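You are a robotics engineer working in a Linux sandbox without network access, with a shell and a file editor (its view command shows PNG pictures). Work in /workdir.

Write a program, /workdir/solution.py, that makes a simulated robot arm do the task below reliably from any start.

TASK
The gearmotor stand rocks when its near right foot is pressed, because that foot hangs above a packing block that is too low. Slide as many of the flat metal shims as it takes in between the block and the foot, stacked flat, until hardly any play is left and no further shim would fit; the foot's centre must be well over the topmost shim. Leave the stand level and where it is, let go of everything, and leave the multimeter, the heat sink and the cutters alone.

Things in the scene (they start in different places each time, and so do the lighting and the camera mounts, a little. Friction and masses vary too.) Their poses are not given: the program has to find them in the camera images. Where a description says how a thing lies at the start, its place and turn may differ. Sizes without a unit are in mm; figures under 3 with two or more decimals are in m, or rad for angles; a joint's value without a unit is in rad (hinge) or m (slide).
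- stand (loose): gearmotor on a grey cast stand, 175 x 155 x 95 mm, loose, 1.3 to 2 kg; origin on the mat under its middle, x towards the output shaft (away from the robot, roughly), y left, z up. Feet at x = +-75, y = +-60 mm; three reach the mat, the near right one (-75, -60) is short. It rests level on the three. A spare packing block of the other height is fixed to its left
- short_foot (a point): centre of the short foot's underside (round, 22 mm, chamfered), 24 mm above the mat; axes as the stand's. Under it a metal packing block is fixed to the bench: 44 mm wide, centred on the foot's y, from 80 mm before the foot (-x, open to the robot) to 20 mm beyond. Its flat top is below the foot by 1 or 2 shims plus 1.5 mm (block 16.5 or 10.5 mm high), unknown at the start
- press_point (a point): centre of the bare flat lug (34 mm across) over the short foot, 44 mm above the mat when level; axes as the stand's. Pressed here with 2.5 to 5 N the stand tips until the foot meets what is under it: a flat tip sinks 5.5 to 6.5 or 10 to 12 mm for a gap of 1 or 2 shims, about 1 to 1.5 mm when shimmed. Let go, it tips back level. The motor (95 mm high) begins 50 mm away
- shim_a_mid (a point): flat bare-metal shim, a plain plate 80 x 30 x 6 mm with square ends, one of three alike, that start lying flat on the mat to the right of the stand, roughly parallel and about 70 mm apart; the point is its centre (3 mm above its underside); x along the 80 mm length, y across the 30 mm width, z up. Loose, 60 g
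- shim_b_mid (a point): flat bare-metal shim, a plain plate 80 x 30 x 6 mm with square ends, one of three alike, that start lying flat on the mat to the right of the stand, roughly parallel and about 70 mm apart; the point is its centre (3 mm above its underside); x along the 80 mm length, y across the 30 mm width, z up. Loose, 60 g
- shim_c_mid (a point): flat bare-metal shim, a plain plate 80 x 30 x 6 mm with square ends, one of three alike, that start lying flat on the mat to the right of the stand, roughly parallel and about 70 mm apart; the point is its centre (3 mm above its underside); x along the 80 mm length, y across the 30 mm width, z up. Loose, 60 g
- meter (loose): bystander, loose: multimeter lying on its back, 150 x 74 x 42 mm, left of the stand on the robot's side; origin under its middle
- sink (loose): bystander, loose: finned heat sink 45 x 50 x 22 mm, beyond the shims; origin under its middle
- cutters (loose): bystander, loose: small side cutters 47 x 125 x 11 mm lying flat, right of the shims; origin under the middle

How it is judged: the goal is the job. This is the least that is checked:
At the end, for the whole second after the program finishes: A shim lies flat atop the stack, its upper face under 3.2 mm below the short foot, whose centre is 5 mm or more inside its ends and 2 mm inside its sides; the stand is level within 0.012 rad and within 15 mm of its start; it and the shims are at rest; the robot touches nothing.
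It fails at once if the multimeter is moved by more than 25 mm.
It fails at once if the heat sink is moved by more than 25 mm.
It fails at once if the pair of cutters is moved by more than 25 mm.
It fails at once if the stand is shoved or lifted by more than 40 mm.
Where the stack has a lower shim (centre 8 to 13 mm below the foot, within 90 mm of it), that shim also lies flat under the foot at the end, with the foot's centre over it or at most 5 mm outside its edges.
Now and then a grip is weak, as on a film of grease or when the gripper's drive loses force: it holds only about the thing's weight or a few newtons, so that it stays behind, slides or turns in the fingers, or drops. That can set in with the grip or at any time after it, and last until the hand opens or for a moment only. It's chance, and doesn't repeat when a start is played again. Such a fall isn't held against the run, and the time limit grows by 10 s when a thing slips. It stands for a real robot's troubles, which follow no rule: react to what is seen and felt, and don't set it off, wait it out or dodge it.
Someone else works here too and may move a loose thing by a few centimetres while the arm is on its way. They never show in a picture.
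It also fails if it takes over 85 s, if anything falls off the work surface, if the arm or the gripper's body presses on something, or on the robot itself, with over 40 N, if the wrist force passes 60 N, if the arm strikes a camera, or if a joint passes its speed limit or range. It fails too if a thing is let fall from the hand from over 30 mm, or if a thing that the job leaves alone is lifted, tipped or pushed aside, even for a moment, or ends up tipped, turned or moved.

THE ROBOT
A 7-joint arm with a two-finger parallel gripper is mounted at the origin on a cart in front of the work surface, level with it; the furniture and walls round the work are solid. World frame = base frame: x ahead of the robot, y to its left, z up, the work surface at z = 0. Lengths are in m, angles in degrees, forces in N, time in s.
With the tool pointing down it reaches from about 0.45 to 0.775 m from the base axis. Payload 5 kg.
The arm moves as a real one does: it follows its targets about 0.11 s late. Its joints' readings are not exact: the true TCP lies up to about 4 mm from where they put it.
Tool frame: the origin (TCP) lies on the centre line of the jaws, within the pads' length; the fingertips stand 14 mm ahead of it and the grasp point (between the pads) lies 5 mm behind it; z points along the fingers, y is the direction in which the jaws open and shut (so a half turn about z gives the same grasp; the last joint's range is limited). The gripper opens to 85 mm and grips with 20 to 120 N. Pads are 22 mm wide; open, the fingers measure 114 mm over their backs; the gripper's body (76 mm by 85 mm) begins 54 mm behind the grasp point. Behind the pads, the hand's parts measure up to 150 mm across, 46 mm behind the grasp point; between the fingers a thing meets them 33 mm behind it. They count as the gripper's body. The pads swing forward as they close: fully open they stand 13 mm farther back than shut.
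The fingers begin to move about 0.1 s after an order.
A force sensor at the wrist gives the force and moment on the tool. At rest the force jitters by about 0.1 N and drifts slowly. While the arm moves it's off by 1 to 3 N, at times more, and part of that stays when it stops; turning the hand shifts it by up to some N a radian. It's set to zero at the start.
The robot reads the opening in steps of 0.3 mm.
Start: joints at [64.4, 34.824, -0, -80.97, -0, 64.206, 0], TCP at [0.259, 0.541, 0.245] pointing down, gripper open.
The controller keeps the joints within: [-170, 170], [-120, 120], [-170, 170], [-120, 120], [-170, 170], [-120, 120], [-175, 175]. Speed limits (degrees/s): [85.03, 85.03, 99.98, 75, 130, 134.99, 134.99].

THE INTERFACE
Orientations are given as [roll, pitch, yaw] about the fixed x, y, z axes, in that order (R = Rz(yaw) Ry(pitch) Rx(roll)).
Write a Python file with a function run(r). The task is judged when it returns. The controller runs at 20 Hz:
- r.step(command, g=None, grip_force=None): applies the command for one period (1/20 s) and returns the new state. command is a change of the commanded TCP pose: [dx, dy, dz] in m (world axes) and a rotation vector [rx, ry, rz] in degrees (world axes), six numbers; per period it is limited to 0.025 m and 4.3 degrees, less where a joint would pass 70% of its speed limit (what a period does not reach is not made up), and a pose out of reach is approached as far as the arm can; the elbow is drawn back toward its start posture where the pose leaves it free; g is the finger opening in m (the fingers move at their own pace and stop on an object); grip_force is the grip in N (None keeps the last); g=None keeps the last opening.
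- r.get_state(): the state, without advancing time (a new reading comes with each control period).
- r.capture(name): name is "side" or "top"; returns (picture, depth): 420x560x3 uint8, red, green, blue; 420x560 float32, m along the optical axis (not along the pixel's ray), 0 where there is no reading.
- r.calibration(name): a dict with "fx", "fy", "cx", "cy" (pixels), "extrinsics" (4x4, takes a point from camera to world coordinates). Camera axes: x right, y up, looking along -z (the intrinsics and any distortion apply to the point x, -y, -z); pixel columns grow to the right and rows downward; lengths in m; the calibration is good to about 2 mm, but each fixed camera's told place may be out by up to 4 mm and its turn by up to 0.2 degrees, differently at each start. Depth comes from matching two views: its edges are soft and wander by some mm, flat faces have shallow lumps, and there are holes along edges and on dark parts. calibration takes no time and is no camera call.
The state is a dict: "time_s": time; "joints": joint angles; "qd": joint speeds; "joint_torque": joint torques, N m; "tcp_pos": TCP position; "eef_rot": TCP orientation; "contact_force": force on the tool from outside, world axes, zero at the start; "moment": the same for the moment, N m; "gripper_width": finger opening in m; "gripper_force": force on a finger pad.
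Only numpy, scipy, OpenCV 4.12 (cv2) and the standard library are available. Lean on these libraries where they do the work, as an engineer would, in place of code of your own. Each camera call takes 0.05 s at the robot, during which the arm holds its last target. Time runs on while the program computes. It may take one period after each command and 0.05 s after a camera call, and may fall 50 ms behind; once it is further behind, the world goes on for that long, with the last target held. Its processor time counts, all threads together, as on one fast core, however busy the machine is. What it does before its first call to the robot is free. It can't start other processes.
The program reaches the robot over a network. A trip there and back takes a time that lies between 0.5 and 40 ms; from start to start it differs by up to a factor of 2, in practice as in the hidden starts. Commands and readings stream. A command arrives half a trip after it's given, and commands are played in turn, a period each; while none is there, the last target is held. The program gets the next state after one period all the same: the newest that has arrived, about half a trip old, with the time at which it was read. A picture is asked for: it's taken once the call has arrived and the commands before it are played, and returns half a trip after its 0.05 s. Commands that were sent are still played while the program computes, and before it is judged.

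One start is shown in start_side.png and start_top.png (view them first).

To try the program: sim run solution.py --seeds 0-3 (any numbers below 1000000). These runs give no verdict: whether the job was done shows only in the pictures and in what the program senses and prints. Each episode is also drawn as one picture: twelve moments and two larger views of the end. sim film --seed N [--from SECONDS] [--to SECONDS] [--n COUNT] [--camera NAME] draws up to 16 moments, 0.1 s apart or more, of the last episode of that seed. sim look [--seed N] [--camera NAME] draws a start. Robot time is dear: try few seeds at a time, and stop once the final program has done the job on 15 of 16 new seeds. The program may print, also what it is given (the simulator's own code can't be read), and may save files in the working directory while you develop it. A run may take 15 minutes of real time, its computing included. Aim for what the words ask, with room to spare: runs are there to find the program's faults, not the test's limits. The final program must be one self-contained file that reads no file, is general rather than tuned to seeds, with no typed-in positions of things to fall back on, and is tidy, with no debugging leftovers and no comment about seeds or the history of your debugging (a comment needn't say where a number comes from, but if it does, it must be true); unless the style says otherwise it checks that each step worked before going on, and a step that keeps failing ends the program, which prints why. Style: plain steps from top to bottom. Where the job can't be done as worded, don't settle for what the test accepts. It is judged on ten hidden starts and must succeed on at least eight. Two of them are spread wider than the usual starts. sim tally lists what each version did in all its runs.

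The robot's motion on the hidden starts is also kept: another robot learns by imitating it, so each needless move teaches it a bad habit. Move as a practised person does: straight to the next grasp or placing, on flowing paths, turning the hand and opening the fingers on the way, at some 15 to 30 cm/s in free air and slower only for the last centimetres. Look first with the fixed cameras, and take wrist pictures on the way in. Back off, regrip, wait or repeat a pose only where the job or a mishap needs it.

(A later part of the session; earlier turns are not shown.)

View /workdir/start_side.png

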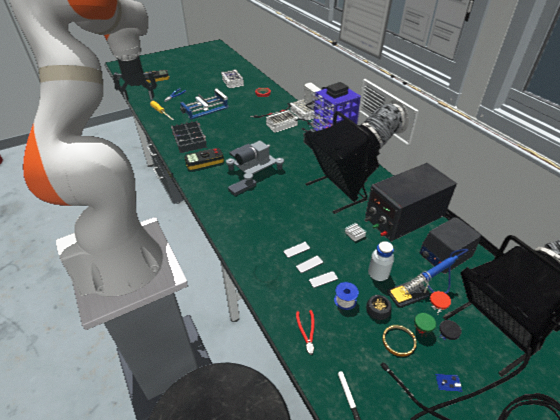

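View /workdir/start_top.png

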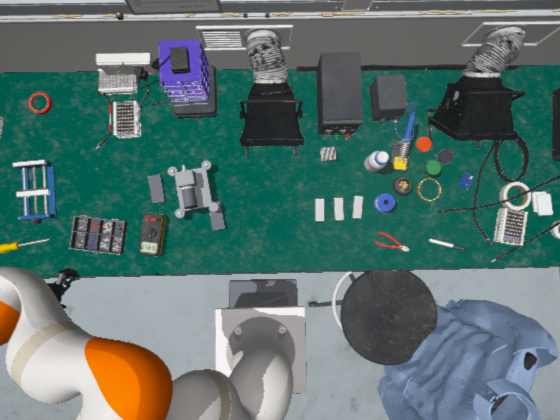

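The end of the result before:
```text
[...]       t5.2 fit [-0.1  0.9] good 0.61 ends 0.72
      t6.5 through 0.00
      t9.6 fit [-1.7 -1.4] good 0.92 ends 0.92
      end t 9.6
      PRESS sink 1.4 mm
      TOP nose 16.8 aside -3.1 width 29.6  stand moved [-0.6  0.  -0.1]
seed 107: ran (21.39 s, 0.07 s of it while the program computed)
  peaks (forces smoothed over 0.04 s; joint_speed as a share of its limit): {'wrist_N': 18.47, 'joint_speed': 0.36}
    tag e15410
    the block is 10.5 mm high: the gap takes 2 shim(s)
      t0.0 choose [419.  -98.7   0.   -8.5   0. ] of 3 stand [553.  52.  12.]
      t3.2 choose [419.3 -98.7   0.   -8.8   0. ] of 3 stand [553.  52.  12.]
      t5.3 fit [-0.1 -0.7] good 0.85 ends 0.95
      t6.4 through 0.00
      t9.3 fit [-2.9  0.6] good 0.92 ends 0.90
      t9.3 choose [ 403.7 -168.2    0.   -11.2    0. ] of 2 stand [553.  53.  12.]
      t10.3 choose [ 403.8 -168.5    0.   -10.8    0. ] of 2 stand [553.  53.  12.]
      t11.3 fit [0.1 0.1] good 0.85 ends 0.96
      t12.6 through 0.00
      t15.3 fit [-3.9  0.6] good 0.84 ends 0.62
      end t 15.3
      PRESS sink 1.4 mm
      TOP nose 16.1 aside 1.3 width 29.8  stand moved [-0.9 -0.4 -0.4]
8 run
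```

```bash
cd /workdir; python3 - <<'E'
s=open('solution.py').read()
def rep(a,b):
    global s
    assert s.count(a)==1,(s.count(a),a); s=s.replace(a,b)
a=s.index("    if bench.mat_z is None:\n");b=s.index("def pick_from_block")
s=s[:a]+'''    first = bench.mat_z is None
    if first:
        arm.move(over, at_height(grasp.pose, 0.022), at_height(grasp.pose, 0.0015), end_speed=CREEP)
        if arm.feel_down(-0.010, SWING + TIP_GAP) is None:
            raise Mishap("the fingers did not find the mat")
    else:
        arm.move(over, at_height(grasp.pose, 0.022), at_height(grasp.pose, bench.mat_z + TIP_GAP))
    arm.grip()
    behind, aside = see_in_hand(arm, bench, grasp)
    if abs(behind - grasp.behind) > 0.004:
        grasp.behind = behind
    if first:
        # The jaws have centred the shim, so where it shows tells the cameras' error against the arm.
        bench.shift(turn(arm.pose[3]) @ [0, -aside])
    grasp.z = arm.pose[2]
    bench.mat_z, bench.free_spot = grasp.z - TIP_GAP, arm.pose
    return grasp


def see_in_hand(arm, bench, grasp):
    """Where the centre of the shim just gripped lies: ahead of the fingers and to their left."""
    bench.side.look()
    hand = arm.pose[[0, 1, 3]]
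    edges = shim_edges(0)
    edges = edges[np.abs(edges[:, 0] + grasp.behind) > 0.016]
    expected = np.r_[to_world(hand, [grasp.behind, 0]), hand[2]]
    seen, good = bench.side.fit_shim(edges, expected, (2.5, 1.5), keep_yaw=True)
    ahead, aside = to_local(hand, seen)
    best_end = max(good[edges[:, 4] > 0.5].mean(), good[edges[:, 4] < -0.5].mean())   # the hand may hide one
    if good.mean() < 0.25 or best_end < 0.35 or not 0.003 < ahead < 0.03:
        raise Mishap("the shim is not where it should be in the fingers")
    return ahead, aside


'''+s[b:]
rep("[nose - SHIM_L / 2 - grasp.behind, 0])","[nose - SHIM_L / 2 - grasp.behind, bench.aim_aside])")
rep('''        self.touched_early''','''        self.aim_aside = 0.0        # sideways correction, from where the last shim came to lie
        self.touched_early''')
rep('''    if good.mean() < 0.4 or good[rim[:, 3] == 0].mean() < 0.3 or deeper < -0.007 or abs(aside) > 0.007:
        raise Mishap("the shim is not seen in its place under the foot")
''','''    if good.mean() < 0.4 or good[rim[:, 3] == 0].mean() < 0.3:
        raise Mishap("the shim is not seen in its place under the foot")
    if abs(aside) > 0.003:
        bench.aim_aside -= aside
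    if deeper < -0.007 or abs(aside) > 0.007:
        raise Mishap("the foot is not well over the shim")
''')
rep("(-SHIM_W / 2 - 0.003, SHIM_W / 2 + 0.003))","(-SHIM_W / 2 - 0.006, SHIM_W / 2 + 0.006))")
rep("an early touch must repeat before it is put down to the arm.","at its first early touch, take it to be tilted.")
rep('''        grasp = SimpleNamespace(shim=shim, behind=behind, pose=np.r_[to_world(shim, [-behind, 0]), 0, shim[2], lean])
''','''        pose = np.r_[to_world(shim, [-behind, 0]), 0, shim[2], lean]
        grasp = SimpleNamespace(shim=shim, behind=behind, pose=pose)
''')
rep('''                self.brake(path[min(np.searchsorted(lengths, done + self.speed ** 2 / (3 * ACCEL)), len(path) - 1)])
''','''                self.brake(pose_at(done + self.speed ** 2 / (3 * ACCEL)))
''')
rep('''            self.step(np.array([np.interp(done, lengths, column) for column in path.T]))
''','''            self.step(pose_at(done))
''')
rep('''        done = 0.0
''','''
        def pose_at(length):
            return np.array([np.interp(length, lengths, column) for column in path.T])

        done = 0.0
''')
rep('''    arm.move(at_height(arm.pose, over[2] + 0.015), at_height(over, over[2] + 0.025), over, end_speed=0.6 * PASSING)''','''    arm.move(at_height(arm.pose, over[2] + 0.015), at_height(over, over[2] + 0.025), over,
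             end_speed=0.6 * PASSING)''')
open('solution.py','w').write(s)
E
md5sum solution.py; cat solution.py hook.py | sed 's/^PRESS=False/PRESS=True/' > dev.py; sim run dev.py --seeds 200-207 > b.txt; grep -vE 'drawn|printed|feel|block_error|done:|is in' b.txt
```

```text
ec598e416a5b78f8f1571476c6028b8a  solution.py
seed 200: ran (16.04 s, 0.12 s of it while the program computed)
  peaks (forces smoothed over 0.04 s; joint_speed as a share of its limit): {'wrist_N': 21.68, 'joint_speed': 0.33}
    tag a2b33f
    the block is 16.5 mm high: the gap takes 1 shim(s)
      t0.0 choose [ 472.4 -102.4    0.   -11.6    0. ] of 3 stand [489. 143.  10.]
      t3.3 choose [ 472.1 -103.     0.   -11.9    0. ] of 3 stand [489. 143.  10.]
      t5.4 fit [-0.3 -0.1] good 0.82 ends 0.81
      t6.8 through 0.00
      t9.9 fit [-1.7  1.3] good 0.85 ends 0.84
      end t 9.9
      PRESS sink 1.4 mm
      TOP nose 18.1 aside 2.3 width 30.6  stand moved [-0.3 -0.4 -0.2]
seed 201: ran (26.34 s, 0.08 s of it while the program computed)
  peaks (forces smoothed over 0.04 s; joint_speed as a share of its limit): {'wrist_N': 23.07, 'joint_speed': 0.38}
    tag 873bfb
    the block is 10.5 mm high: the gap takes 2 shim(s)
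      t0.0 choose [ 506.1 -189.2    0.     5.1    2. ] of 3 stand [453. 144.  -7.]
      t3.6 choose [ 505.8 -189.5    0.     4.8    2. ] of 3 stand [453. 144.  -7.]
      t5.7 fit [0.6 1.2] good 0.49 ends 0.60
    mishap: the shim slipped out of the fingers
      t6.8 choose [ 505.2 -186.4    0.     3.6    2.5] of 3 stand [453. 142.  -7.]
      t6.8 choose [ 505.2 -186.4    0.     3.6    2.5] of 3 stand [453. 142.  -7.]
      t8.0 fit [0.7 0.6] good 0.56 ends 0.65
      t9.8 through 0.02
      t12.8 fit [-1.4  3.7] good 0.86 ends 0.80
      t12.8 choose [ 500.9 -257.8    0.     2.8    2.5] of 2 stand [453. 142.  -7.]
      t14.4 choose [ 500.5 -258.3    0.     2.4    2.5] of 2 stand [453. 142.  -7.]
      t15.4 fit [3.  4.1] good 0.53 ends 0.47
      t17.5 through 0.01
      t20.2 fit [-2. -0.] good 0.85 ends 0.94
      end t 20.2
      PRESS sink 1.4 mm
      TOP nose 16.3 aside 2.4 width 32.1  stand moved [-0.5 -0.9  0.3]
seed 202: ran (21.56 s, 0.25 s of it while the program computed)
  peaks (forces smoothed over 0.04 s; joint_speed as a share of its limit): {'wrist_N': 17.1, 'joint_speed': 0.5}
    tag b65c64
    the block is 10.5 mm high: the gap takes 2 shim(s)
      t0.0 choose [421.9  -4.2   0.   -4.3   0. ] of 3 stand [578. 171. -18.]
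      t2.9 choose [421.7  -4.3   0.   -4.3   0. ] of 3 stand [578. 171. -18.]
      t4.9 fit [0.2 2.8] good 0.82 ends 0.91
      t6.2 through 0.00
      t9.1 fit [-1.2  3.7] good 0.84 ends 0.98
      t9.1 choose [406.7 -74.1   0.   -5.1   1. ] of 2 stand [578. 168. -18.]
      t10.2 choose [406.6 -74.3   0.   -4.7   1. ] of 2 stand [578. 168. -18.]
      t11.3 fit [-0.4 -0.4] good 0.75 ends 0.90
      t12.8 through 0.00
      t15.6 fit [-1.  -1.5] good 0.91 ends 0.87
      end t 15.6
      PRESS sink 1.3 mm
      TOP nose 15.8 aside -0.6 width 31.8  stand moved [-0.6  0.3 -0.1]
seed 203: ran (22.78 s, 0.13 s of it while the program computed)
  peaks (forces smoothed over 0.04 s; joint_speed as a share of its limit): {'wrist_N': 19.95, 'joint_speed': 0.41}
    tag d5467a
    the block is 10.5 mm high: the gap takes 2 shim(s)
      t0.0 choose [ 494.4 -119.9    0.     2.9    0. ] of 3 stand [474. 146.  -8.]
      t3.3 choose [ 494.3 -121.     0.     3.5    0. ] of 3 stand [474. 146.  -8.]
      t5.3 fit [0.2 3.8] good 0.61 ends 0.79
      t6.9 through 0.00
      t9.8 fit [-0.9  2.6] good 0.91 ends 0.89
      t9.8 choose [ 493.  -193.3    0.    -3.9    0. ] of 2 stand [474. 142.  -8.]
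      t11.1 choose [ 493.3 -193.6    0.    -3.5    0. ] of 2 stand [474. 142.  -8.]
      t12.2 fit [ 0.2 -0. ] good 0.65 ends 0.80
      t14.0 through 0.00
      t16.7 fit [-0.4  2.3] good 0.92 ends 0.89
      end t 16.7
      PRESS sink 1.4 mm
      TOP nose 16.9 aside 0.4 width 30.8  stand moved [-0.7 -0.1 -0.4]
seed 204: ran (16.25 s, 0.17 s of it while the program computed)
  peaks (forces smoothed over 0.04 s; joint_speed as a share of its limit): {'wrist_N': 17.74, 'joint_speed': 0.34}
    tag 9d1437
    the block is 16.5 mm high: the gap takes 1 shim(s)
      t0.0 choose [506.7 -78.7   0.   -3.9   0. ] of 3 stand [542. 264.  10.]
      t3.2 choose [506.4 -78.7   0.   -4.5   0. ] of 3 stand [542. 264.  10.]
      t5.2 fit [ 0.3 -0.2] good 0.73 ends 0.92
      t7.0 through 0.00
      t10.1 fit [-1.2  0.9] good 0.91 ends 0.81
      end t 10.1
      PRESS sink 1.5 mm
      TOP nose 15.1 aside 3.0 width 29.6  stand moved [ 1.6 -2.5  0.4]
seed 205: stopped at 0.13 s: the program stopped with an error, or used up its computing time (0.13 s)
  peaks (forces smoothed over 0.04 s; joint_speed as a share of its limit): {'wrist_N': 0.02, 'joint_speed': 0.0}
    Traceback (most recent call last):
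      File "/workdir/dev.py", line 787, in run
        _run(R);_after(R)
                ~~~~~~^^^
      File "/workdir/dev.py", line 792, in _after
        b=_B[0];print('  end t %.1f'%R.t)
          ~~^^^
    IndexError: list index out of range
    tag b73476
    stopped: the packing block is not under the foot
seed 206: ran (21.75 s, 0.07 s of it while the program computed)
  peaks (forces smoothed over 0.04 s; joint_speed as a share of its limit): {'wrist_N': 18.65, 'joint_speed': 0.48}
    tag 597e1f
    the block is 10.5 mm high: the gap takes 2 shim(s)
      t0.0 choose [ 406.3 -125.9    0.    -4.1    0. ] of 3 stand [485.  48. -23.]
      t3.3 choose [ 406.4 -126.     0.    -4.1    0. ] of 3 stand [485.  48. -23.]
      t5.4 fit [-0.  -0.6] good 0.77 ends 0.93
      t6.7 through 0.00
      t9.5 fit [-1.   0.5] good 0.81 ends 0.92
      t9.5 choose [ 403.7 -193.8    0.    -6.5    0. ] of 2 stand [485.  48. -23.]
      t10.5 choose [ 403.6 -193.6    0.    -6.7    0. ] of 2 stand [485.  48. -23.]
      t11.5 fit [0.1 0.4] good 0.78 ends 0.94
      t13.0 through 0.00
      t15.8 fit [-0.6  1. ] good 0.80 ends 0.97
      end t 15.8
      PRESS sink 1.4 mm
      TOP nose 17.5 aside 1.1 width 30.4  stand moved [-1.   0.8 -0. ]
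seed 207: ran (23.17 s, 0.17 s of it while the program computed)
  peaks (forces smoothed over 0.04 s; joint_speed as a share of its limit): {'wrist_N': 23.39, 'joint_speed': 0.38}
    tag b12877
    the block is 10.5 mm high: the gap takes 2 shim(s)
      t0.0 choose [ 403.3 -204.9    0.   -14.5    6.5] of 3 stand [458.  35. -14.]
      t3.7 choose [ 403.3 -204.9    0.   -14.5    6.5] of 3 stand [458.  35. -14.]
      t5.9 fit [-0.1 -0.3] good 0.69 ends 0.78
      t7.4 through 0.00
      t10.3 fit [-1.1 -0.7] good 0.84 ends 0.85
      t10.3 choose [ 391.4 -275.3    0.   -16.7    6.5] of 2 stand [459.  36. -14.]
      t11.5 choose [ 391.3 -275.3    0.   -16.7    6.5] of 2 stand [459.  36. -14.]
      t12.6 fit [0.  0.1] good 0.82 ends 0.82
      t14.4 through 0.00
      t17.1 fit [-1.4 -0.2] good 0.73 ends 0.87
      end t 17.1
      PRESS sink 1.3 mm
      TOP nose 15.6 aside 0.6 width 29.4  stand moved [ 0.  -0.5  0.4]
8 run
```

```bash
cd /workdir; python3 - <<'E'
import show,cv2,numpy as np,solution as S
r=show.R('b73476');top,side=S.Camera(r,'top'),S.Camera(r,'side');p=S.find_stand(top);q,g=side.fit(S.lug_edges(),p,(3.5,2,1.5));print(p,q,g.mean(),g.reshape(4,-1).mean(1))
for h in S.BLOCK_HEIGHTS:
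    rim=S.plate_edges(-.08,-.02,.044,h,False);a,g=side.fit(rim,q,keep_yaw=True);print(h,(a-q)*1e3,g.mean())
E=np.vstack([S.lug_edges(),rim])[:,:3]
cv2.imwrite('o.png',np.hstack([show.crop(c,S.to_world(x,[.04,.04,.02]),S.to_world(x,E),Z=8,w=55,h=50) for c,x in((top,p),(side,q))]))
E
```

View /workdir/o.png

```text
[0.50513492 0.12962974 0.30437289] [0.5024232  0.12935132 0.31178984] 0.5636518970824299 [0.595368   0.88880761 0.         0.77043198]
0.0105 [-4.51706686  6.70186769  0.        ] 0.772602472156959
0.0165 [-6.84424912 -0.13411588  0.        ] 0.7755243849529567
```

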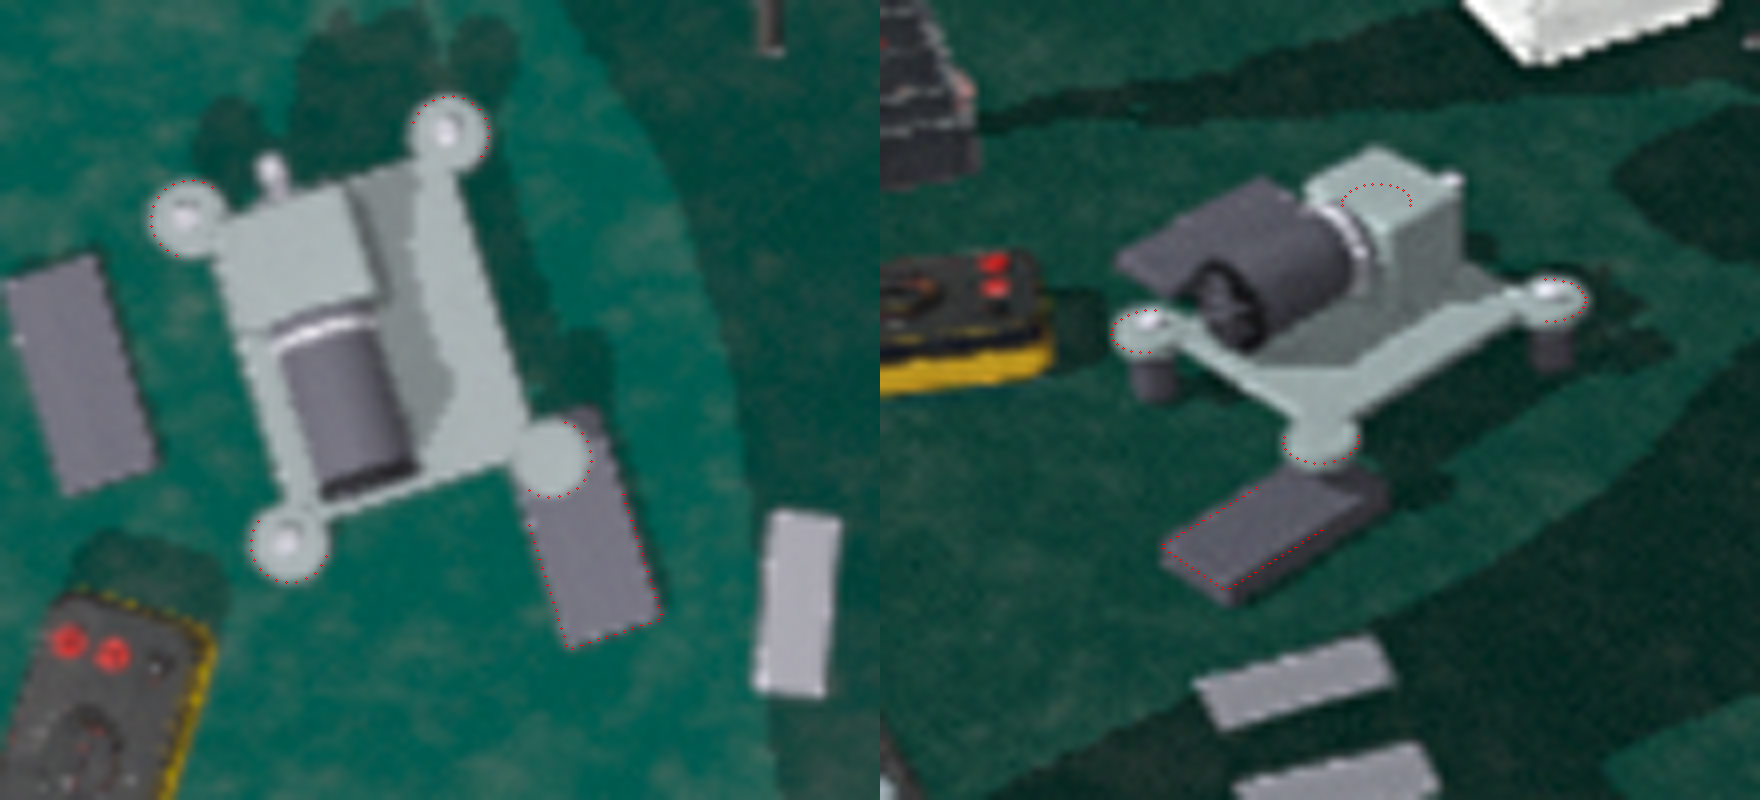

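```bash
cd /workdir; cat > hb.py <<'E'
import show,glob,numpy as np,solution as S
seen=set();rows=[]
for f in glob.glob('data/r_*.pkl'):
    r=show.R(f[7:13]);k=r.cal['top']['extrinsics'][0,0]
    if k in seen:continue
    seen.add(k);top,side=S.Camera(r,'top'),S.Camera(r,'side');p=S.find_stand(top);q,g=side.fit(S.lug_edges(),p,(3.5,2,1.5))
    # far edge sweep
    e=S.line_edge((-.03,.022),(-.076,.022),0)[:,:3];zs=np.arange(.003,.0241,.00025)
    P=np.array([e+[0,0,z] for z in zs]);px=side.pixels(S.to_world(q,P)).astype('f4')
    import cv2
    prof=cv2.remap(side.red,px,None,cv2.INTER_CUBIC).mean(1);d=prof[:-16]-prof[16:];ze=zs[8:-8][d.argmax()]
    D=[]
    for c,pp in((top,p),(side,q)):
        face=S.grid((-.072,-.028),(-.013,.014),.002,.0135);ring=S.grid((-.13,-.02),(-.075,.076),.004);m=~S.on_block(ring,.022)
        h=c.heights_behind(S.to_world(pp,ring))[m];D.append(np.nanmedian(c.heights_behind(S.to_world(pp,face)))-np.median(h[np.abs(h)<.018]))
    rows.append((ze*1e3,D[0]*1e3,D[1]*1e3,np.mean([ze,ze,*D])*1e3,np.degrees(p[2]),g.mean(),f[7:13]))
for x in sorted(rows,key=lambda x:x[3]):print('%.1f %.1f %.1f -> %.1f  yaw %.0f %.2f %s'%x)
E
python3 hb.py
```

```text
9.8 8.4 6.4 -> 8.6  yaw 9 0.65 5304c4
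11.3 8.5 5.3 -> 9.1  yaw -18 0.78 b65c64
10.8 8.8 5.9 -> 9.1  yaw 1 0.59 f8f675
10.5 8.8 7.8 -> 9.4  yaw 12 0.54 e15410
10.5 6.2 10.6 -> 9.4  yaw -25 0.74 f0cd2e
10.5 7.8 9.9 -> 9.7  yaw -23 0.60 597e1f
10.8 9.0 8.8 -> 9.8  yaw -16 0.69 db966a
10.0 9.0 10.4 -> 9.8  yaw -14 0.68 b12877
10.3 12.2 7.5 -> 10.0  yaw -12 0.74 0fae89
10.8 9.6 9.1 -> 10.0  yaw 14 0.61 189986
10.5 8.5 10.9 -> 10.1  yaw -7 0.76 873bfb
11.3 7.9 10.5 -> 10.2  yaw -14 0.54 0e537e
11.3 9.3 10.3 -> 10.5  yaw 11 0.46 f574eb
11.5 10.6 9.8 -> 10.9  yaw -16 0.70 4afd2e
14.5 6.4 9.2 -> 11.2  yaw -9 0.68 d5467a
14.8 13.8 14.7 -> 14.5  yaw 9 0.64 066b0a
16.0 14.0 13.3 -> 14.8  yaw -15 0.73 4a66f2
15.5 15.1 15.1 -> 15.3  yaw 27 0.60 72594f
17.0 15.1 12.5 -> 15.4  yaw -5 0.61 7b5f40
18.0 12.1 13.9 -> 15.5  yaw -9 0.60 ab5100
16.3 14.5 15.2 -> 15.5  yaw 31 0.58 9a8930
17.5 14.3 12.9 -> 15.5  yaw 2 0.59 2d3c20
17.0 13.6 16.7 -> 16.1  yaw 10 0.62 a2b33f
18.0 15.7 13.4 -> 16.3  yaw 10 0.53 9d1437
18.0 13.4 16.4 -> 16.4  yaw 17 0.56 b73476
17.5 12.9 18.2 -> 16.5  yaw 38 0.59 59c46f
```

```bash
cd /workdir; python3 - <<'E'
s=open('solution.py').read()
def rep(a,b):
    global s
    assert s.count(a)==1,(s.count(a),a); s=s.replace(a,b)
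a=s.index("def find_block_height");b=s.index("def find_shims")
s=s[:a]+'''def find_block_height(top, side, stand):
    """Which block is under the foot, from both cameras' depth and its far edge seen from the side."""
    face = grid((-0.072, -0.028), (-0.013, 0.014), 0.002, np.mean(BLOCK_HEIGHTS))
    around = grid((-0.13, -0.02), (-0.075, 0.076), 0.004)
    guesses = []
    for camera in (top, side):
        mat = camera.heights_behind(to_world(stand, around))[~on_block(around, 0.022)]
        block = camera.heights_behind(to_world(stand, face))
        guesses.append(np.nanmedian(block) - np.median(mat[np.abs(mat) < 0.018]))
    edge = grid((-0.076, -0.03), (0.003, 0.024), 0.00025, BLOCK_W / 2)[..., [0, 2, 1]]   # at rising heights
    light = side.sample(side.red, to_world(stand, edge), cv2.INTER_CUBIC).mean(axis=0)
    guesses.append(edge[0, 8 + np.argmax(light[:-16] - light[16:]), 2])
    # In doubt take the high one: the hand can always feel its way further down.
    low, high = BLOCK_HEIGHTS
    return low if np.nanmean(guesses) < low + (high - low) / 3 else high


'''+s[b:]
rep("        self.block = find_block_height(self.side, from_side)\n","")
rep("        self.shims = find_shims(self.side, self.stand)\n        if not","        self.block = find_block_height(self.top, self.side, self.stand)\n        self.shims = find_shims(self.side, self.stand)\n        if not")
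rep("        self.needed = round((FOOT_Z - PLAY - self.block) / SHIM_T)\n","")
rep('''    def stack_top(self):
''','''    @property
    def needed(self):
        return round((FOOT_Z - PLAY - self.block) / SHIM_T)

    def stack_top(self):
''')
rep('''    if touch is None and not felt_before:
''','''    if touch is None and bench.seated == 0 and not felt_before and bench.block == BLOCK_HEIGHTS[1]:
        print("the block is lower than it looked")
        bench.block = BLOCK_HEIGHTS[0]
        expected = grasp.z + bench.block
        touch = arm.feel_down(expected - 0.003, HOVER)
    if touch is None and not felt_before:
''')
open('solution.py','w').write(s)
E
python3 - <<'E'
import show,glob,numpy as np,solution as S
seen={}
for f in glob.glob('data/r_*.pkl'):
    r=show.R(f[7:13]);k=r.cal['top']['extrinsics'][0,0]
    if k not in seen: b=S.Bench(r);seen[k]=(b.block,f[7:13],len(b.shims))
print(sorted(seen.values()))
E
cat solution.py hook.py | sed 's/^PRESS=False/PRESS=True/' > dev.py; sim run dev.py --seeds 205 | grep -v drawn
sed 's/^    return low if np.nanmean.*/    return high/' dev.py > devt.py;  sim run devt.py --seeds 202 | grep -v drawn
```

```text
[(0.0105, '0e537e', 3), (0.0105, '0fae89', 3), (0.0105, '189986', 3), (0.0105, '4afd2e', 3), (0.0105, '5304c4', 3), (0.0105, '597e1f', 3), (0.0105, '873bfb', 3), (0.0105, 'b12877', 3), (0.0105, 'b65c64', 3), (0.0105, 'd5467a', 3), (0.0105, 'db966a', 3), (0.0105, 'e15410', 3), (0.0105, 'f0cd2e', 3), (0.0105, 'f574eb', 3), (0.0105, 'f8f675', 3), (0.0165, '066b0a', 3), (0.0165, '2d3c20', 3), (0.0165, '4a66f2', 3), (0.0165, '59c46f', 3), (0.0165, '72594f', 3), (0.0165, '7b5f40', 3), (0.0165, '9a8930', 3), (0.0165, '9d1437', 3), (0.0165, 'a2b33f', 3), (0.0165, 'ab5100', 3), (0.0165, 'b73476', 3)]
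seed 205: ran (15.08 s, 0.16 s of it while the program computed)
  peaks (forces smoothed over 0.04 s; joint_speed as a share of its limit): {'wrist_N': 19.15, 'joint_speed': 0.37}
  printed:
    tag e4f4c0
    the block is 16.5 mm high: the gap takes 1 shim(s)
      t0.0 choose [431.5  26.4   0.   -5.4   0. ] of 3 stand [504. 130.  18.]
      t2.8 choose [431.4  26.4   0.   -5.7   0. ] of 3 stand [504. 130.  18.]
      t4.4 feel from 1.5 to -10.0: -2.89  xyerr [ 0.  -0.1 -0.1  0.1]
      t4.8 fit [0.4 1.8] good 0.81 ends 0.91
      t5.8 through 0.00
      t7.1 feel from 20.8 to 15.3: 18.39  xyerr [-0.  -0.   0.1  0.2]
      block_error 0.08
      t8.9 fit [-1.8  2.6] good 0.94 ends 0.96
    shim 1 is in: the foot's centre is 15 mm from its end and 3 mm off its middle line
    done: no further shim would fit
      end t 8.9
      PRESS sink 1.4 mm
      TOP nose 16.2 aside 0.3 width 30.1  stand moved [-0.8  0.5 -0.4]
1 run
seed 202: ran (22.7 s, 0.19 s of it while the program computed)
  peaks (forces smoothed over 0.04 s; joint_speed as a share of its limit): {'wrist_N': 16.73, 'joint_speed': 0.5}
  printed:
    tag 24b66e
    the block is 16.5 mm high: the gap takes 1 shim(s)
      t0.0 choose [421.9  -4.2   0.   -4.3   0. ] of 3 stand [578. 171. -18.]
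      t2.8 choose [421.7  -4.2   0.   -4.3   0. ] of 3 stand [578. 171. -18.]
      t4.5 feel from 1.5 to -10.0: -2.91  xyerr [0. 0. 0. 0.]
      t4.9 fit [0.3 2.6] good 0.78 ends 0.90
      t6.2 through 0.00
      t7.9 feel from 20.8 to 15.3: None  xyerr [-0.   0.  -0.1  0. ]
    the block is lower than it looked
      t8.6 feel from 15.3 to 9.3: 12.7  xyerr [-0.   0.  -0.1  0.2]
      block_error 0.41
      t10.2 fit [-1.1  3. ] good 0.82 ends 0.97
    shim 1 is in: the foot's centre is 16 mm from its end and 3 mm off its middle line
      t10.2 choose [406.5 -74.    0.   -4.9   1. ] of 2 stand [578. 169. -18.]
      t11.4 choose [406.5 -74.1   0.   -4.7   1. ] of 2 stand [578. 169. -18.]
      t12.5 fit [-0.2 -0.6] good 0.77 ends 0.91
      t14.0 through 0.00
      t15.0 feel from 21.2 to 19.3: None  xyerr [-0.1  0.  -0.1  0.1]
      block_error 0.41
      t16.8 fit [-0.9  4.4] good 0.83 ends 0.92
    shim 2 is in: the foot's centre is 16 mm from its end and 4 mm off its middle line
    done: no further shim would fit
      end t 16.8
      PRESS sink 1.2 mm
      TOP nose 16.1 aside 2.1 width 30.8  stand moved [-0.5  0.5 -0.1]
1 run
```

```bash
cd /workdir; python3 - <<'E'
s=open('solution.py').read()
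def rep(a,b):
    global s
    assert s.count(a)==1,(s.count(a),a); s=s.replace(a,b)
a=s.index("        self.shim_red =");b=s.index("        self.seated = 0")
s=s[:a]+'''        face = to_world(self.stand, grid((-0.072, -0.028), (-0.013, 0.014), 0.004, self.block))
        self.block_red = np.percentile(self.top.sample(self.top.red, face), 80)
'''+s[b:]
rep("0.55 * bench.shim_red","2.2 * bench.block_red")
open('solution.py','w').write(s)
E
python3 - <<'E'
import show,glob,numpy as np,solution as S
for f in sorted(glob.glob('data/r_*.pkl')):
    r=show.R(f[7:13]);b=S.Bench(r);o=[S.find_stray(b)];T=[p for n,t,p in r.pics[2:] if n=='top']
    for i,p in enumerate(T):
        r.cur['top']=p;b.top.look();b.seated=b.needed-1 if i==len(T)-1 else min(i,b.needed-1)
        q=S.find_stray(b);o.append(q if q is None else np.round(S.to_local(b.stand,q)*1e3))
    print(f[7:13],'%.1f'%(np.median(b.top.sample(b.top.red,S.to_world(b.stand,S.grid((-.055,-.03),(-.006,.006),.003,.02))))/b.block_red),*o,end=' | ')
E
echo; md5sum solution.py; cat solution.py hook.py | sed 's/^PRESS=False/PRESS=True/' > dev.py; sim run dev.py --seeds 300-307 > c.txt; grep -vE 'drawn|printed|feel|block_error|done:|is in' c.txt
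```

```text
0152b0 3.7 None None | 03379a 3.7 None None None | 066b0a 3.7 None None | 0e537e 3.9 None None | 0fae89 4.3 None None | 189986 3.3 None None | 24b66e 2.7 None None | 2891cd 3.6 None None | 2d3c20 3.7 None None | 4a66f2 3.9 None None | 4afd2e 3.3 None None | 5304c4 3.5 None None | 597e1f 3.3 None None | 59c46f 3.4 None None | 612126 3.9 None None | 72594f 3.9 None None | 726c5f 1.0 None | 7b5f40 3.0 None None None | 8634ae 3.7 None None | 873bfb 3.1 None None | 893f73 3.2 None None | 9a8930 3.3 None None None | 9d1437 5.0 None None | a2b33f 2.6 None None | ab5100 3.5 None None | b12877 3.7 None None | b65c64 2.7 None None | b73476 1.0 None | c07f92 3.2 None [-65.   2.] [-65.   4.] None | cc1fde 3.4 None None | d5467a 8.3 None [-39.   0.] | db966a 2.8 None None | e15410 4.2 None None | e4f4c0 3.5 None None | f0cd2e 1.0 None | f574eb 3.7 None None | f6d716 1.0 None | f8f675 3.1 None None | 
c1619dace1be3cfc2ffaa25d3b55b109  solution.py
seed 300: ran (16.72 s, 0.07 s of it while the program computed)
  peaks (forces smoothed over 0.04 s; joint_speed as a share of its limit): {'wrist_N': 19.52, 'joint_speed': 0.4}
    tag 3f9640
    the block is 16.5 mm high: the gap takes 1 shim(s)
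      t0.0 choose [ 497.8 -179.3    0.    -6.9    0. ] of 3 stand [501. 141. -24.]
      t3.6 choose [ 497.8 -179.4    0.    -6.5    0. ] of 3 stand [501. 141. -24.]
      t5.6 fit [0.2 0.2] good 0.74 ends 0.93
      t7.5 through 0.00
      t10.6 fit [-1.2  1.8] good 0.88 ends 0.98
      end t 10.6
      PRESS sink 1.4 mm
      TOP nose 16.8 aside 1.8 width 29.8  stand moved [-1.1  0.6  0. ]
seed 301: ran (16.15 s, 0.17 s of it while the program computed)
  peaks (forces smoothed over 0.04 s; joint_speed as a share of its limit): {'wrist_N': 18.01, 'joint_speed': 0.38}
    tag bb9d44
    the block is 16.5 mm high: the gap takes 1 shim(s)
      t0.0 choose [443.3 -77.6   0.   -1.1   0. ] of 3 stand [551. 263. -15.]
      t3.1 choose [443.  -77.4   0.   -1.2   0. ] of 3 stand [551. 263. -15.]
      t5.2 fit [ 0.4 -0.4] good 0.72 ends 0.84
      t7.0 through 0.00
      t10.1 fit [-2.2 -1.1] good 0.92 ends 0.96
      end t 10.1
      PRESS sink 1.5 mm
      TOP nose 17.5 aside 0.0 width 30.1  stand moved [-0.7  0.  -0.1]
seed 302: ran (16.94 s, 0.07 s of it while the program computed)
  peaks (forces smoothed over 0.04 s; joint_speed as a share of its limit): {'wrist_N': 16.54, 'joint_speed': 0.33}
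    tag 940af2
    the block is 16.5 mm high: the gap takes 1 shim(s)
      t0.0 choose [ 512.7 -211.8    0.    -8.9    0. ] of 3 stand [549. 199.  14.]
      t3.8 choose [ 512.4 -212.2    0.    -8.5    0. ] of 3 stand [549. 199.  14.]
      t5.8 fit [0.2 0.8] good 0.71 ends 0.91
      t7.7 through 0.00
      t10.8 fit [-2.3 -0.3] good 0.92 ends 0.92
      end t 10.8
      PRESS sink 1.3 mm
      TOP nose 17.4 aside -1.7 width 30.3  stand moved [-0.9 -0.5 -0.2]
seed 303: ran (16.01 s, 0.12 s of it while the program computed)
  peaks (forces smoothed over 0.04 s; joint_speed as a share of its limit): {'wrist_N': 15.7, 'joint_speed': 0.36}
    tag f1cf2f
    the block is 16.5 mm high: the gap takes 1 shim(s)
      t0.0 choose [ 550.4 -129.4    0.     2.4    0. ] of 3 stand [618. 155.  16.]
      t3.4 choose [ 549.9 -129.5    0.     2.4    0. ] of 3 stand [618. 155.  16.]
      t5.4 fit [0.7 0.9] good 0.65 ends 0.73
      t6.8 through 0.00
      t9.9 fit [-1.1  1.4] good 0.86 ends 0.83
      end t 9.9
      PRESS sink 1.5 mm
      TOP nose 17.9 aside 3.2 width 30.4  stand moved [ 0.6 -1.   0.2]
seed 304: ran (26.02 s, 0.07 s of it while the program computed)
  peaks (forces smoothed over 0.04 s; joint_speed as a share of its limit): {'wrist_N': 17.19, 'joint_speed': 0.38}
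    tag a0e206
    the block is 10.5 mm high: the gap takes 2 shim(s)
      t0.0 choose [ 430.6 -219.1    0.     4.1   12. ] of 3 stand [428.  74. -14.]
      t3.6 choose [ 430.  -219.7    0.     4.8   12. ] of 3 stand [428.  74. -14.]
      t5.8 fit [2.6 4.3] good 0.46 ends 0.46
    mishap: the shim slipped out of the fingers
      t6.9 choose [ 430.2 -220.2    0.     5.3   12. ] of 3 stand [428.  69. -14.]
      t6.9 choose [ 430.2 -220.2    0.     5.3   12. ] of 3 stand [428.  69. -14.]
      t8.1 fit [2.7 0.5] good 0.53 ends 0.51
      t9.8 through 0.00
      t12.8 fit [0.1 0.1] good 0.86 ends 0.86
      t12.8 choose [ 437. -295.    0.    2.   12.] of 2 stand [428.  69. -14.]
      t14.2 choose [ 436.7 -295.6    0.     2.6   12. ] of 2 stand [428.  69. -14.]
      t15.2 fit [-0.2 -0.4] good 0.41 ends 0.49
      t17.2 through 0.00
      t19.9 fit [-0.2 -3.3] good 0.80 ends 0.98
      end t 19.9
      PRESS sink 1.4 mm
      TOP nose 17.8 aside -0.7 width 30.4  stand moved [-0.6 -0.3  0.2]
seed 305: ran (22.92 s, 0.19 s of it while the program computed)
  peaks (forces smoothed over 0.04 s; joint_speed as a share of its limit): {'wrist_N': 20.18, 'joint_speed': 0.44}
    tag af4827
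    the block is 10.5 mm high: the gap takes 2 shim(s)
      t0.0 choose [ 424.2 -128.1    0.    -6.4    0. ] of 3 stand [470. 148. -20.]
      t3.3 choose [ 424.4 -129.4    0.    -5.5    0. ] of 3 stand [470. 148. -20.]
      t5.4 fit [0.  1.8] good 0.73 ends 0.92
      t7.0 through 0.02
      t9.8 fit [-1.4 -1.8] good 0.80 ends 1.00
      t9.8 choose [ 420.1 -201.3    0.    -8.4    0. ] of 2 stand [470. 146. -20.]
      t11.2 choose [ 420.  -202.4    0.    -8.     0. ] of 2 stand [470. 146. -20.]
      t12.3 fit [0.  0.5] good 0.77 ends 0.94
      t14.2 through 0.00
      t16.9 fit [-2.2 -1.3] good 0.81 ends 0.88
      end t 16.9
      PRESS sink 1.3 mm
      TOP nose 14.1 aside -1.9 width 29.7  stand moved [-1.1  0.1 -0.2]
seed 306: ran (15.92 s, 0.07 s of it while the program computed)
  peaks (forces smoothed over 0.04 s; joint_speed as a share of its limit): {'wrist_N': 17.02, 'joint_speed': 0.34}
    tag 7c6d39
    the block is 16.5 mm high: the gap takes 1 shim(s)
      t0.0 choose [524.8 -98.8   0.   -9.6   0. ] of 3 stand [589. 126. -11.]
      t3.4 choose [524.2 -99.3   0.   -8.9   0. ] of 3 stand [589. 126. -11.]
      t5.4 fit [0.4 0.6] good 0.75 ends 0.89
      t6.8 through 0.00
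      t9.8 fit [-1.  -0.2] good 0.76 ends 0.96
      end t 9.8
      PRESS sink 1.3 mm
      TOP nose 18.4 aside 0.8 width 29.8  stand moved [-0.4 -1.   0.1]
seed 307: ran (20.99 s, 0.06 s of it while the program computed)
  peaks (forces smoothed over 0.04 s; joint_speed as a share of its limit): {'wrist_N': 21.83, 'joint_speed': 0.34}
    tag 2a572c
    the block is 10.5 mm high: the gap takes 2 shim(s)
      t0.0 choose [455.9  -4.6   0.   -3.2   0. ] of 3 stand [550. 167.  20.]
      t2.8 choose [456.   -4.6   0.   -2.9   0. ] of 3 stand [550. 167.  20.]
      t4.9 fit [-0.1  5.5] good 0.76 ends 0.88
      t6.1 through 0.00
      t8.9 fit [-1.9  1. ] good 0.93 ends 0.93
      t8.9 choose [ 4.562e+02 -7.840e+01  0.000e+00 -1.000e-01  0.000e+00] of 3 stand [550. 162.  20.]
      t9.8 choose [ 4.563e+02 -7.840e+01  0.000e+00 -1.000e-01  0.000e+00] of 2 stand [550. 162.  20.]
      t10.9 fit [-0.1  0.6] good 0.72 ends 0.89
      t12.2 through 0.00
      t14.9 fit [-4.4  1. ] good 0.90 ends 0.86
      end t 14.9
      PRESS sink 1.3 mm
      TOP nose 14.7 aside 0.1 width 30.1  stand moved [ 0.3 -1.5 -0.1]
8 run
```

```bash
cd /workdir; python3 - <<'E'
import show,glob,numpy as np,solution as S,cv2
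ims=[]
for f in sorted(glob.glob('data/r_*.pkl')):
    r=show.R(f[7:13]);b=S.Bench(r);first=[s.copy() for s in b.shims];o=[]
    for n,t,p in r.pics:
        r.cur[n]=p
        if n=='top':
            b.top.look();lug=b.top.sample(b.top.red,S.to_world(b.stand,np.c_[S.LUGS-[0,.011],[.044]*4][None]))[0]
            m=np.median(b.top.sample(b.top.red,S.to_world(b.stand,S.grid((-.055,-.03),(-.006,.006),.003,.02))));o.append('%.2f'%(m/np.median(lug[[0,1]])))
        else:
            st=[l[2] for l in r.log if l[2]['time_s']==t]
            if st and st[0]['gripper_width']>.035:
                b.look_for_shims()
                for s in b.shims:
                    if min(np.linalg.norm(s[:2]-a[:2]) for a in first)>.015:
                        print('\nNEW',f[7:13],t,s,b.side.fit_shim(S.shim_edges(0),s,(2,1.5))[1].mean());ims.append(show.crop(b.side,[*s[:2],0],S.to_world(s,S.shim_edges(0)[:,:3])))
    print(f[7:13],*o,end=' | ')
cv2.imwrite('o.png',np.hstack(ims[:4]))
E
```

View /workdir/o.png

```text
0152b0 0.48 1.61 | 03379a 0.44 0.22 1.69 | 066b0a 0.49 1.97 | 0e537e 0.40 1.51 | 0fae89 0.36 1.53 | 189986 0.40 1.43 | 24b66e 0.50 1.49 | 2891cd 0.48 1.63 | 
NEW 2a572c 8.9333 [ 0.6973922  -0.20838209  1.09356537] 0.5719931439035094
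2a572c 0.39 1.71 | 2d3c20 0.48 1.61 | 3f9640 0.59 2.09 | 4a66f2 0.42 1.60 | 4afd2e 0.43 1.39 | 5304c4 0.42 1.68 | 597e1f 0.58 1.93 | 59c46f 0.46 1.64 | 612126 0.42 1.57 | 72594f 0.42 1.60 | 726c5f 0.47 | 
NEW 7b5f40 8.275 [ 0.4893333   0.07745874 -0.33339859] 0.9301099628668864

NEW 7b5f40 10.6083 [ 0.48947419  0.07735612 -0.33253033] 0.922458652041259

NEW 7b5f40 16.5583 [ 0.48951901  0.07674394 -0.32305102] 0.8976258782150143
7b5f40 0.54 0.55 1.65 | 7c6d39 0.43 1.86 | 8634ae 0.48 2.12 | 873bfb 0.47 1.50 | 893f73 0.51 1.67 | 940af2 0.52 1.45 | 
NEW 9a8930 7.975 [ 0.50458171  0.04519748 -0.44282494] 0.9180658643433371

NEW 9a8930 9.5833 [ 0.50323391  0.0441481  -0.45191612] 0.8335186711860864
9a8930 0.47 0.22 1.67 | 9d1437 0.21 1.23 | a0e206 0.58 2.28 | a2b33f 0.59 1.57 | ab5100 0.50 1.88 | af4827 0.44 1.69 | b12877 0.45 1.94 | b65c64 0.50 1.47 | b73476 0.50 | bb9d44 0.44 1.37 | c07f92 0.51 1.65 1.39 1.67 | cc1fde 0.40 1.43 | d5467a 0.29 3.46 | db966a 0.53 1.48 | e15410 0.40 1.71 | e4f4c0 0.50 1.85 | f0cd2e 0.51 | f1cf2f 0.42 1.42 | f574eb 0.44 1.71 | f6d716 0.54 | f8f675 0.47 1.43 |
```

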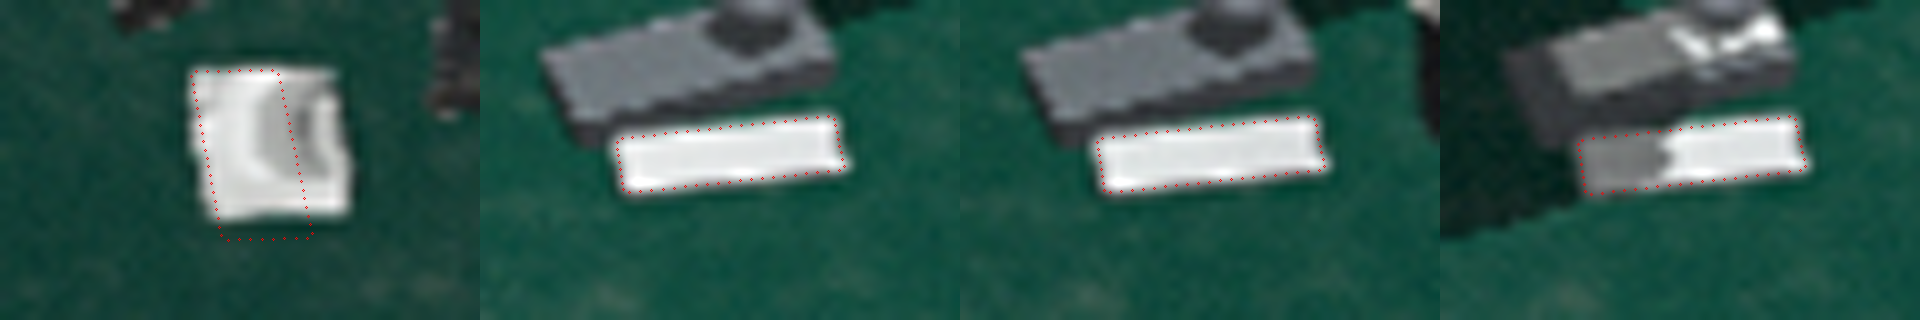

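```bash
cd /workdir; python3 - <<'E'
import show,glob,numpy as np,solution as S,cv2,re,inspect
src=inspect.getsource(S.find_shims).replace("0.5 and len(shims) < SHIM_COUNT","0.35").replace("        if good.mean() > 0.55","        REC.append((scores[best],good.mean(),np.nanmedian(heights),*pose))\n        if good.mean() > 0.55")
REC=[];S.REC=REC;old=S.find_shims;exec(src.replace('def find_shims','def fs'),S.__dict__);real=[];fake=[];B=[]
for f in sorted(glob.glob('data/r_*.pkl')):
    r=show.R(f[7:13]);b=S.Bench(r);first=[s.copy() for s in b.shims]
    for n,t,p in r.pics:
        r.cur[n]=p
        if n=='top':
            b.top.look();lug=b.top.sample(b.top.red,S.to_world(b.stand,np.c_[S.LUGS-[0,.009],[.044]*4][None]))[0]
            B.append(np.median(b.top.sample(b.top.red,S.to_world(b.stand,S.grid((-.055,-.03),(-.006,.006),.003,.02))))/lug.max())
        else:
            st=[l[2] for l in r.log if l[2]['time_s']==t]
            if not st or st[0]['gripper_width']>.035:
                b.side.look();REC.clear();S.fs(b.side,b.stand)
                for x in REC:(real if min(np.linalg.norm(np.array(x[3:5])-a[:2]) for a in first)<.015 or x[1]>.8 else fake).append(x)
np.set_printoptions(precision=3,suppress=True,linewidth=200)
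real=np.array(real);fake=np.array(fake);print(len(real),np.percentile(real[:,:3],[0,1,5,50,99,100],axis=0));print(len(fake));print(fake[np.argsort(-fake[:,1])][:8]);print(fake[np.argsort(-fake[:,0])][:6]);print(np.sort(B).round(2))
E
```

```text
483 [[ 0.77   0.585 -0.001]
 [ 0.782  0.797 -0.   ]
 [ 0.802  0.84   0.001]
 [ 0.871  0.929  0.004]
 [ 0.965  0.964  0.012]
 [ 0.97   0.971  0.013]]
2439
[[ 0.373  0.565  0.017  0.416  0.193  0.08 ]
 [ 0.667  0.558  0.017  0.697 -0.208  1.094]
 [ 0.668  0.557  0.016  0.697 -0.208  1.083]
 [ 0.638  0.548  0.013  0.682 -0.196  1.231]
 [ 0.669  0.545  0.017  0.697 -0.208  1.093]
 [ 0.667  0.537  0.017  0.697 -0.208  1.09 ]
 [ 0.369  0.536  0.01   0.728  0.045  0.008]
 [ 0.431  0.535  0.005  0.728  0.045  0.01 ]]
[[ 0.876  0.387  0.006  0.36   0.302 -0.17 ]
 [ 0.875  0.396  0.006  0.351  0.304 -0.169]
 [ 0.875  0.387  0.005  0.353  0.304 -0.166]
 [ 0.875  0.382  0.007  0.351  0.304 -0.176]
 [ 0.875  0.381  0.005  0.351  0.304 -0.168]
 [ 0.875  0.399  0.013  0.353  0.314 -0.155]]
[0.17 0.17 0.19 0.2  0.34 0.34 0.37 0.37 0.37 0.37 0.38 0.38 0.39 0.39 0.39 0.4  0.4  0.4  0.4  0.4  0.41 0.41 0.42 0.42 0.42 0.44 0.44 0.44 0.44 0.44 0.44 0.45 0.45 0.45 0.45 0.46 0.46 0.46 0.47
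 0.47 0.47 0.5  0.51 0.52 0.52 0.53 0.53 0.54 0.54 0.9  1.23 1.25 1.26 1.33 1.33 1.33 1.34 1.34 1.35 1.36 1.39 1.41 1.41 1.44 1.44 1.45 1.45 1.48 1.48 1.49 1.49 1.5  1.5  1.51 1.51 1.52 1.52 1.52
 1.53 1.53 1.57 1.59 1.6  1.61 1.64 1.68 1.7  1.72 1.76 1.8  1.8  1.83 2.12]
<string>:15: RuntimeWarning: All-NaN slice encountered
```

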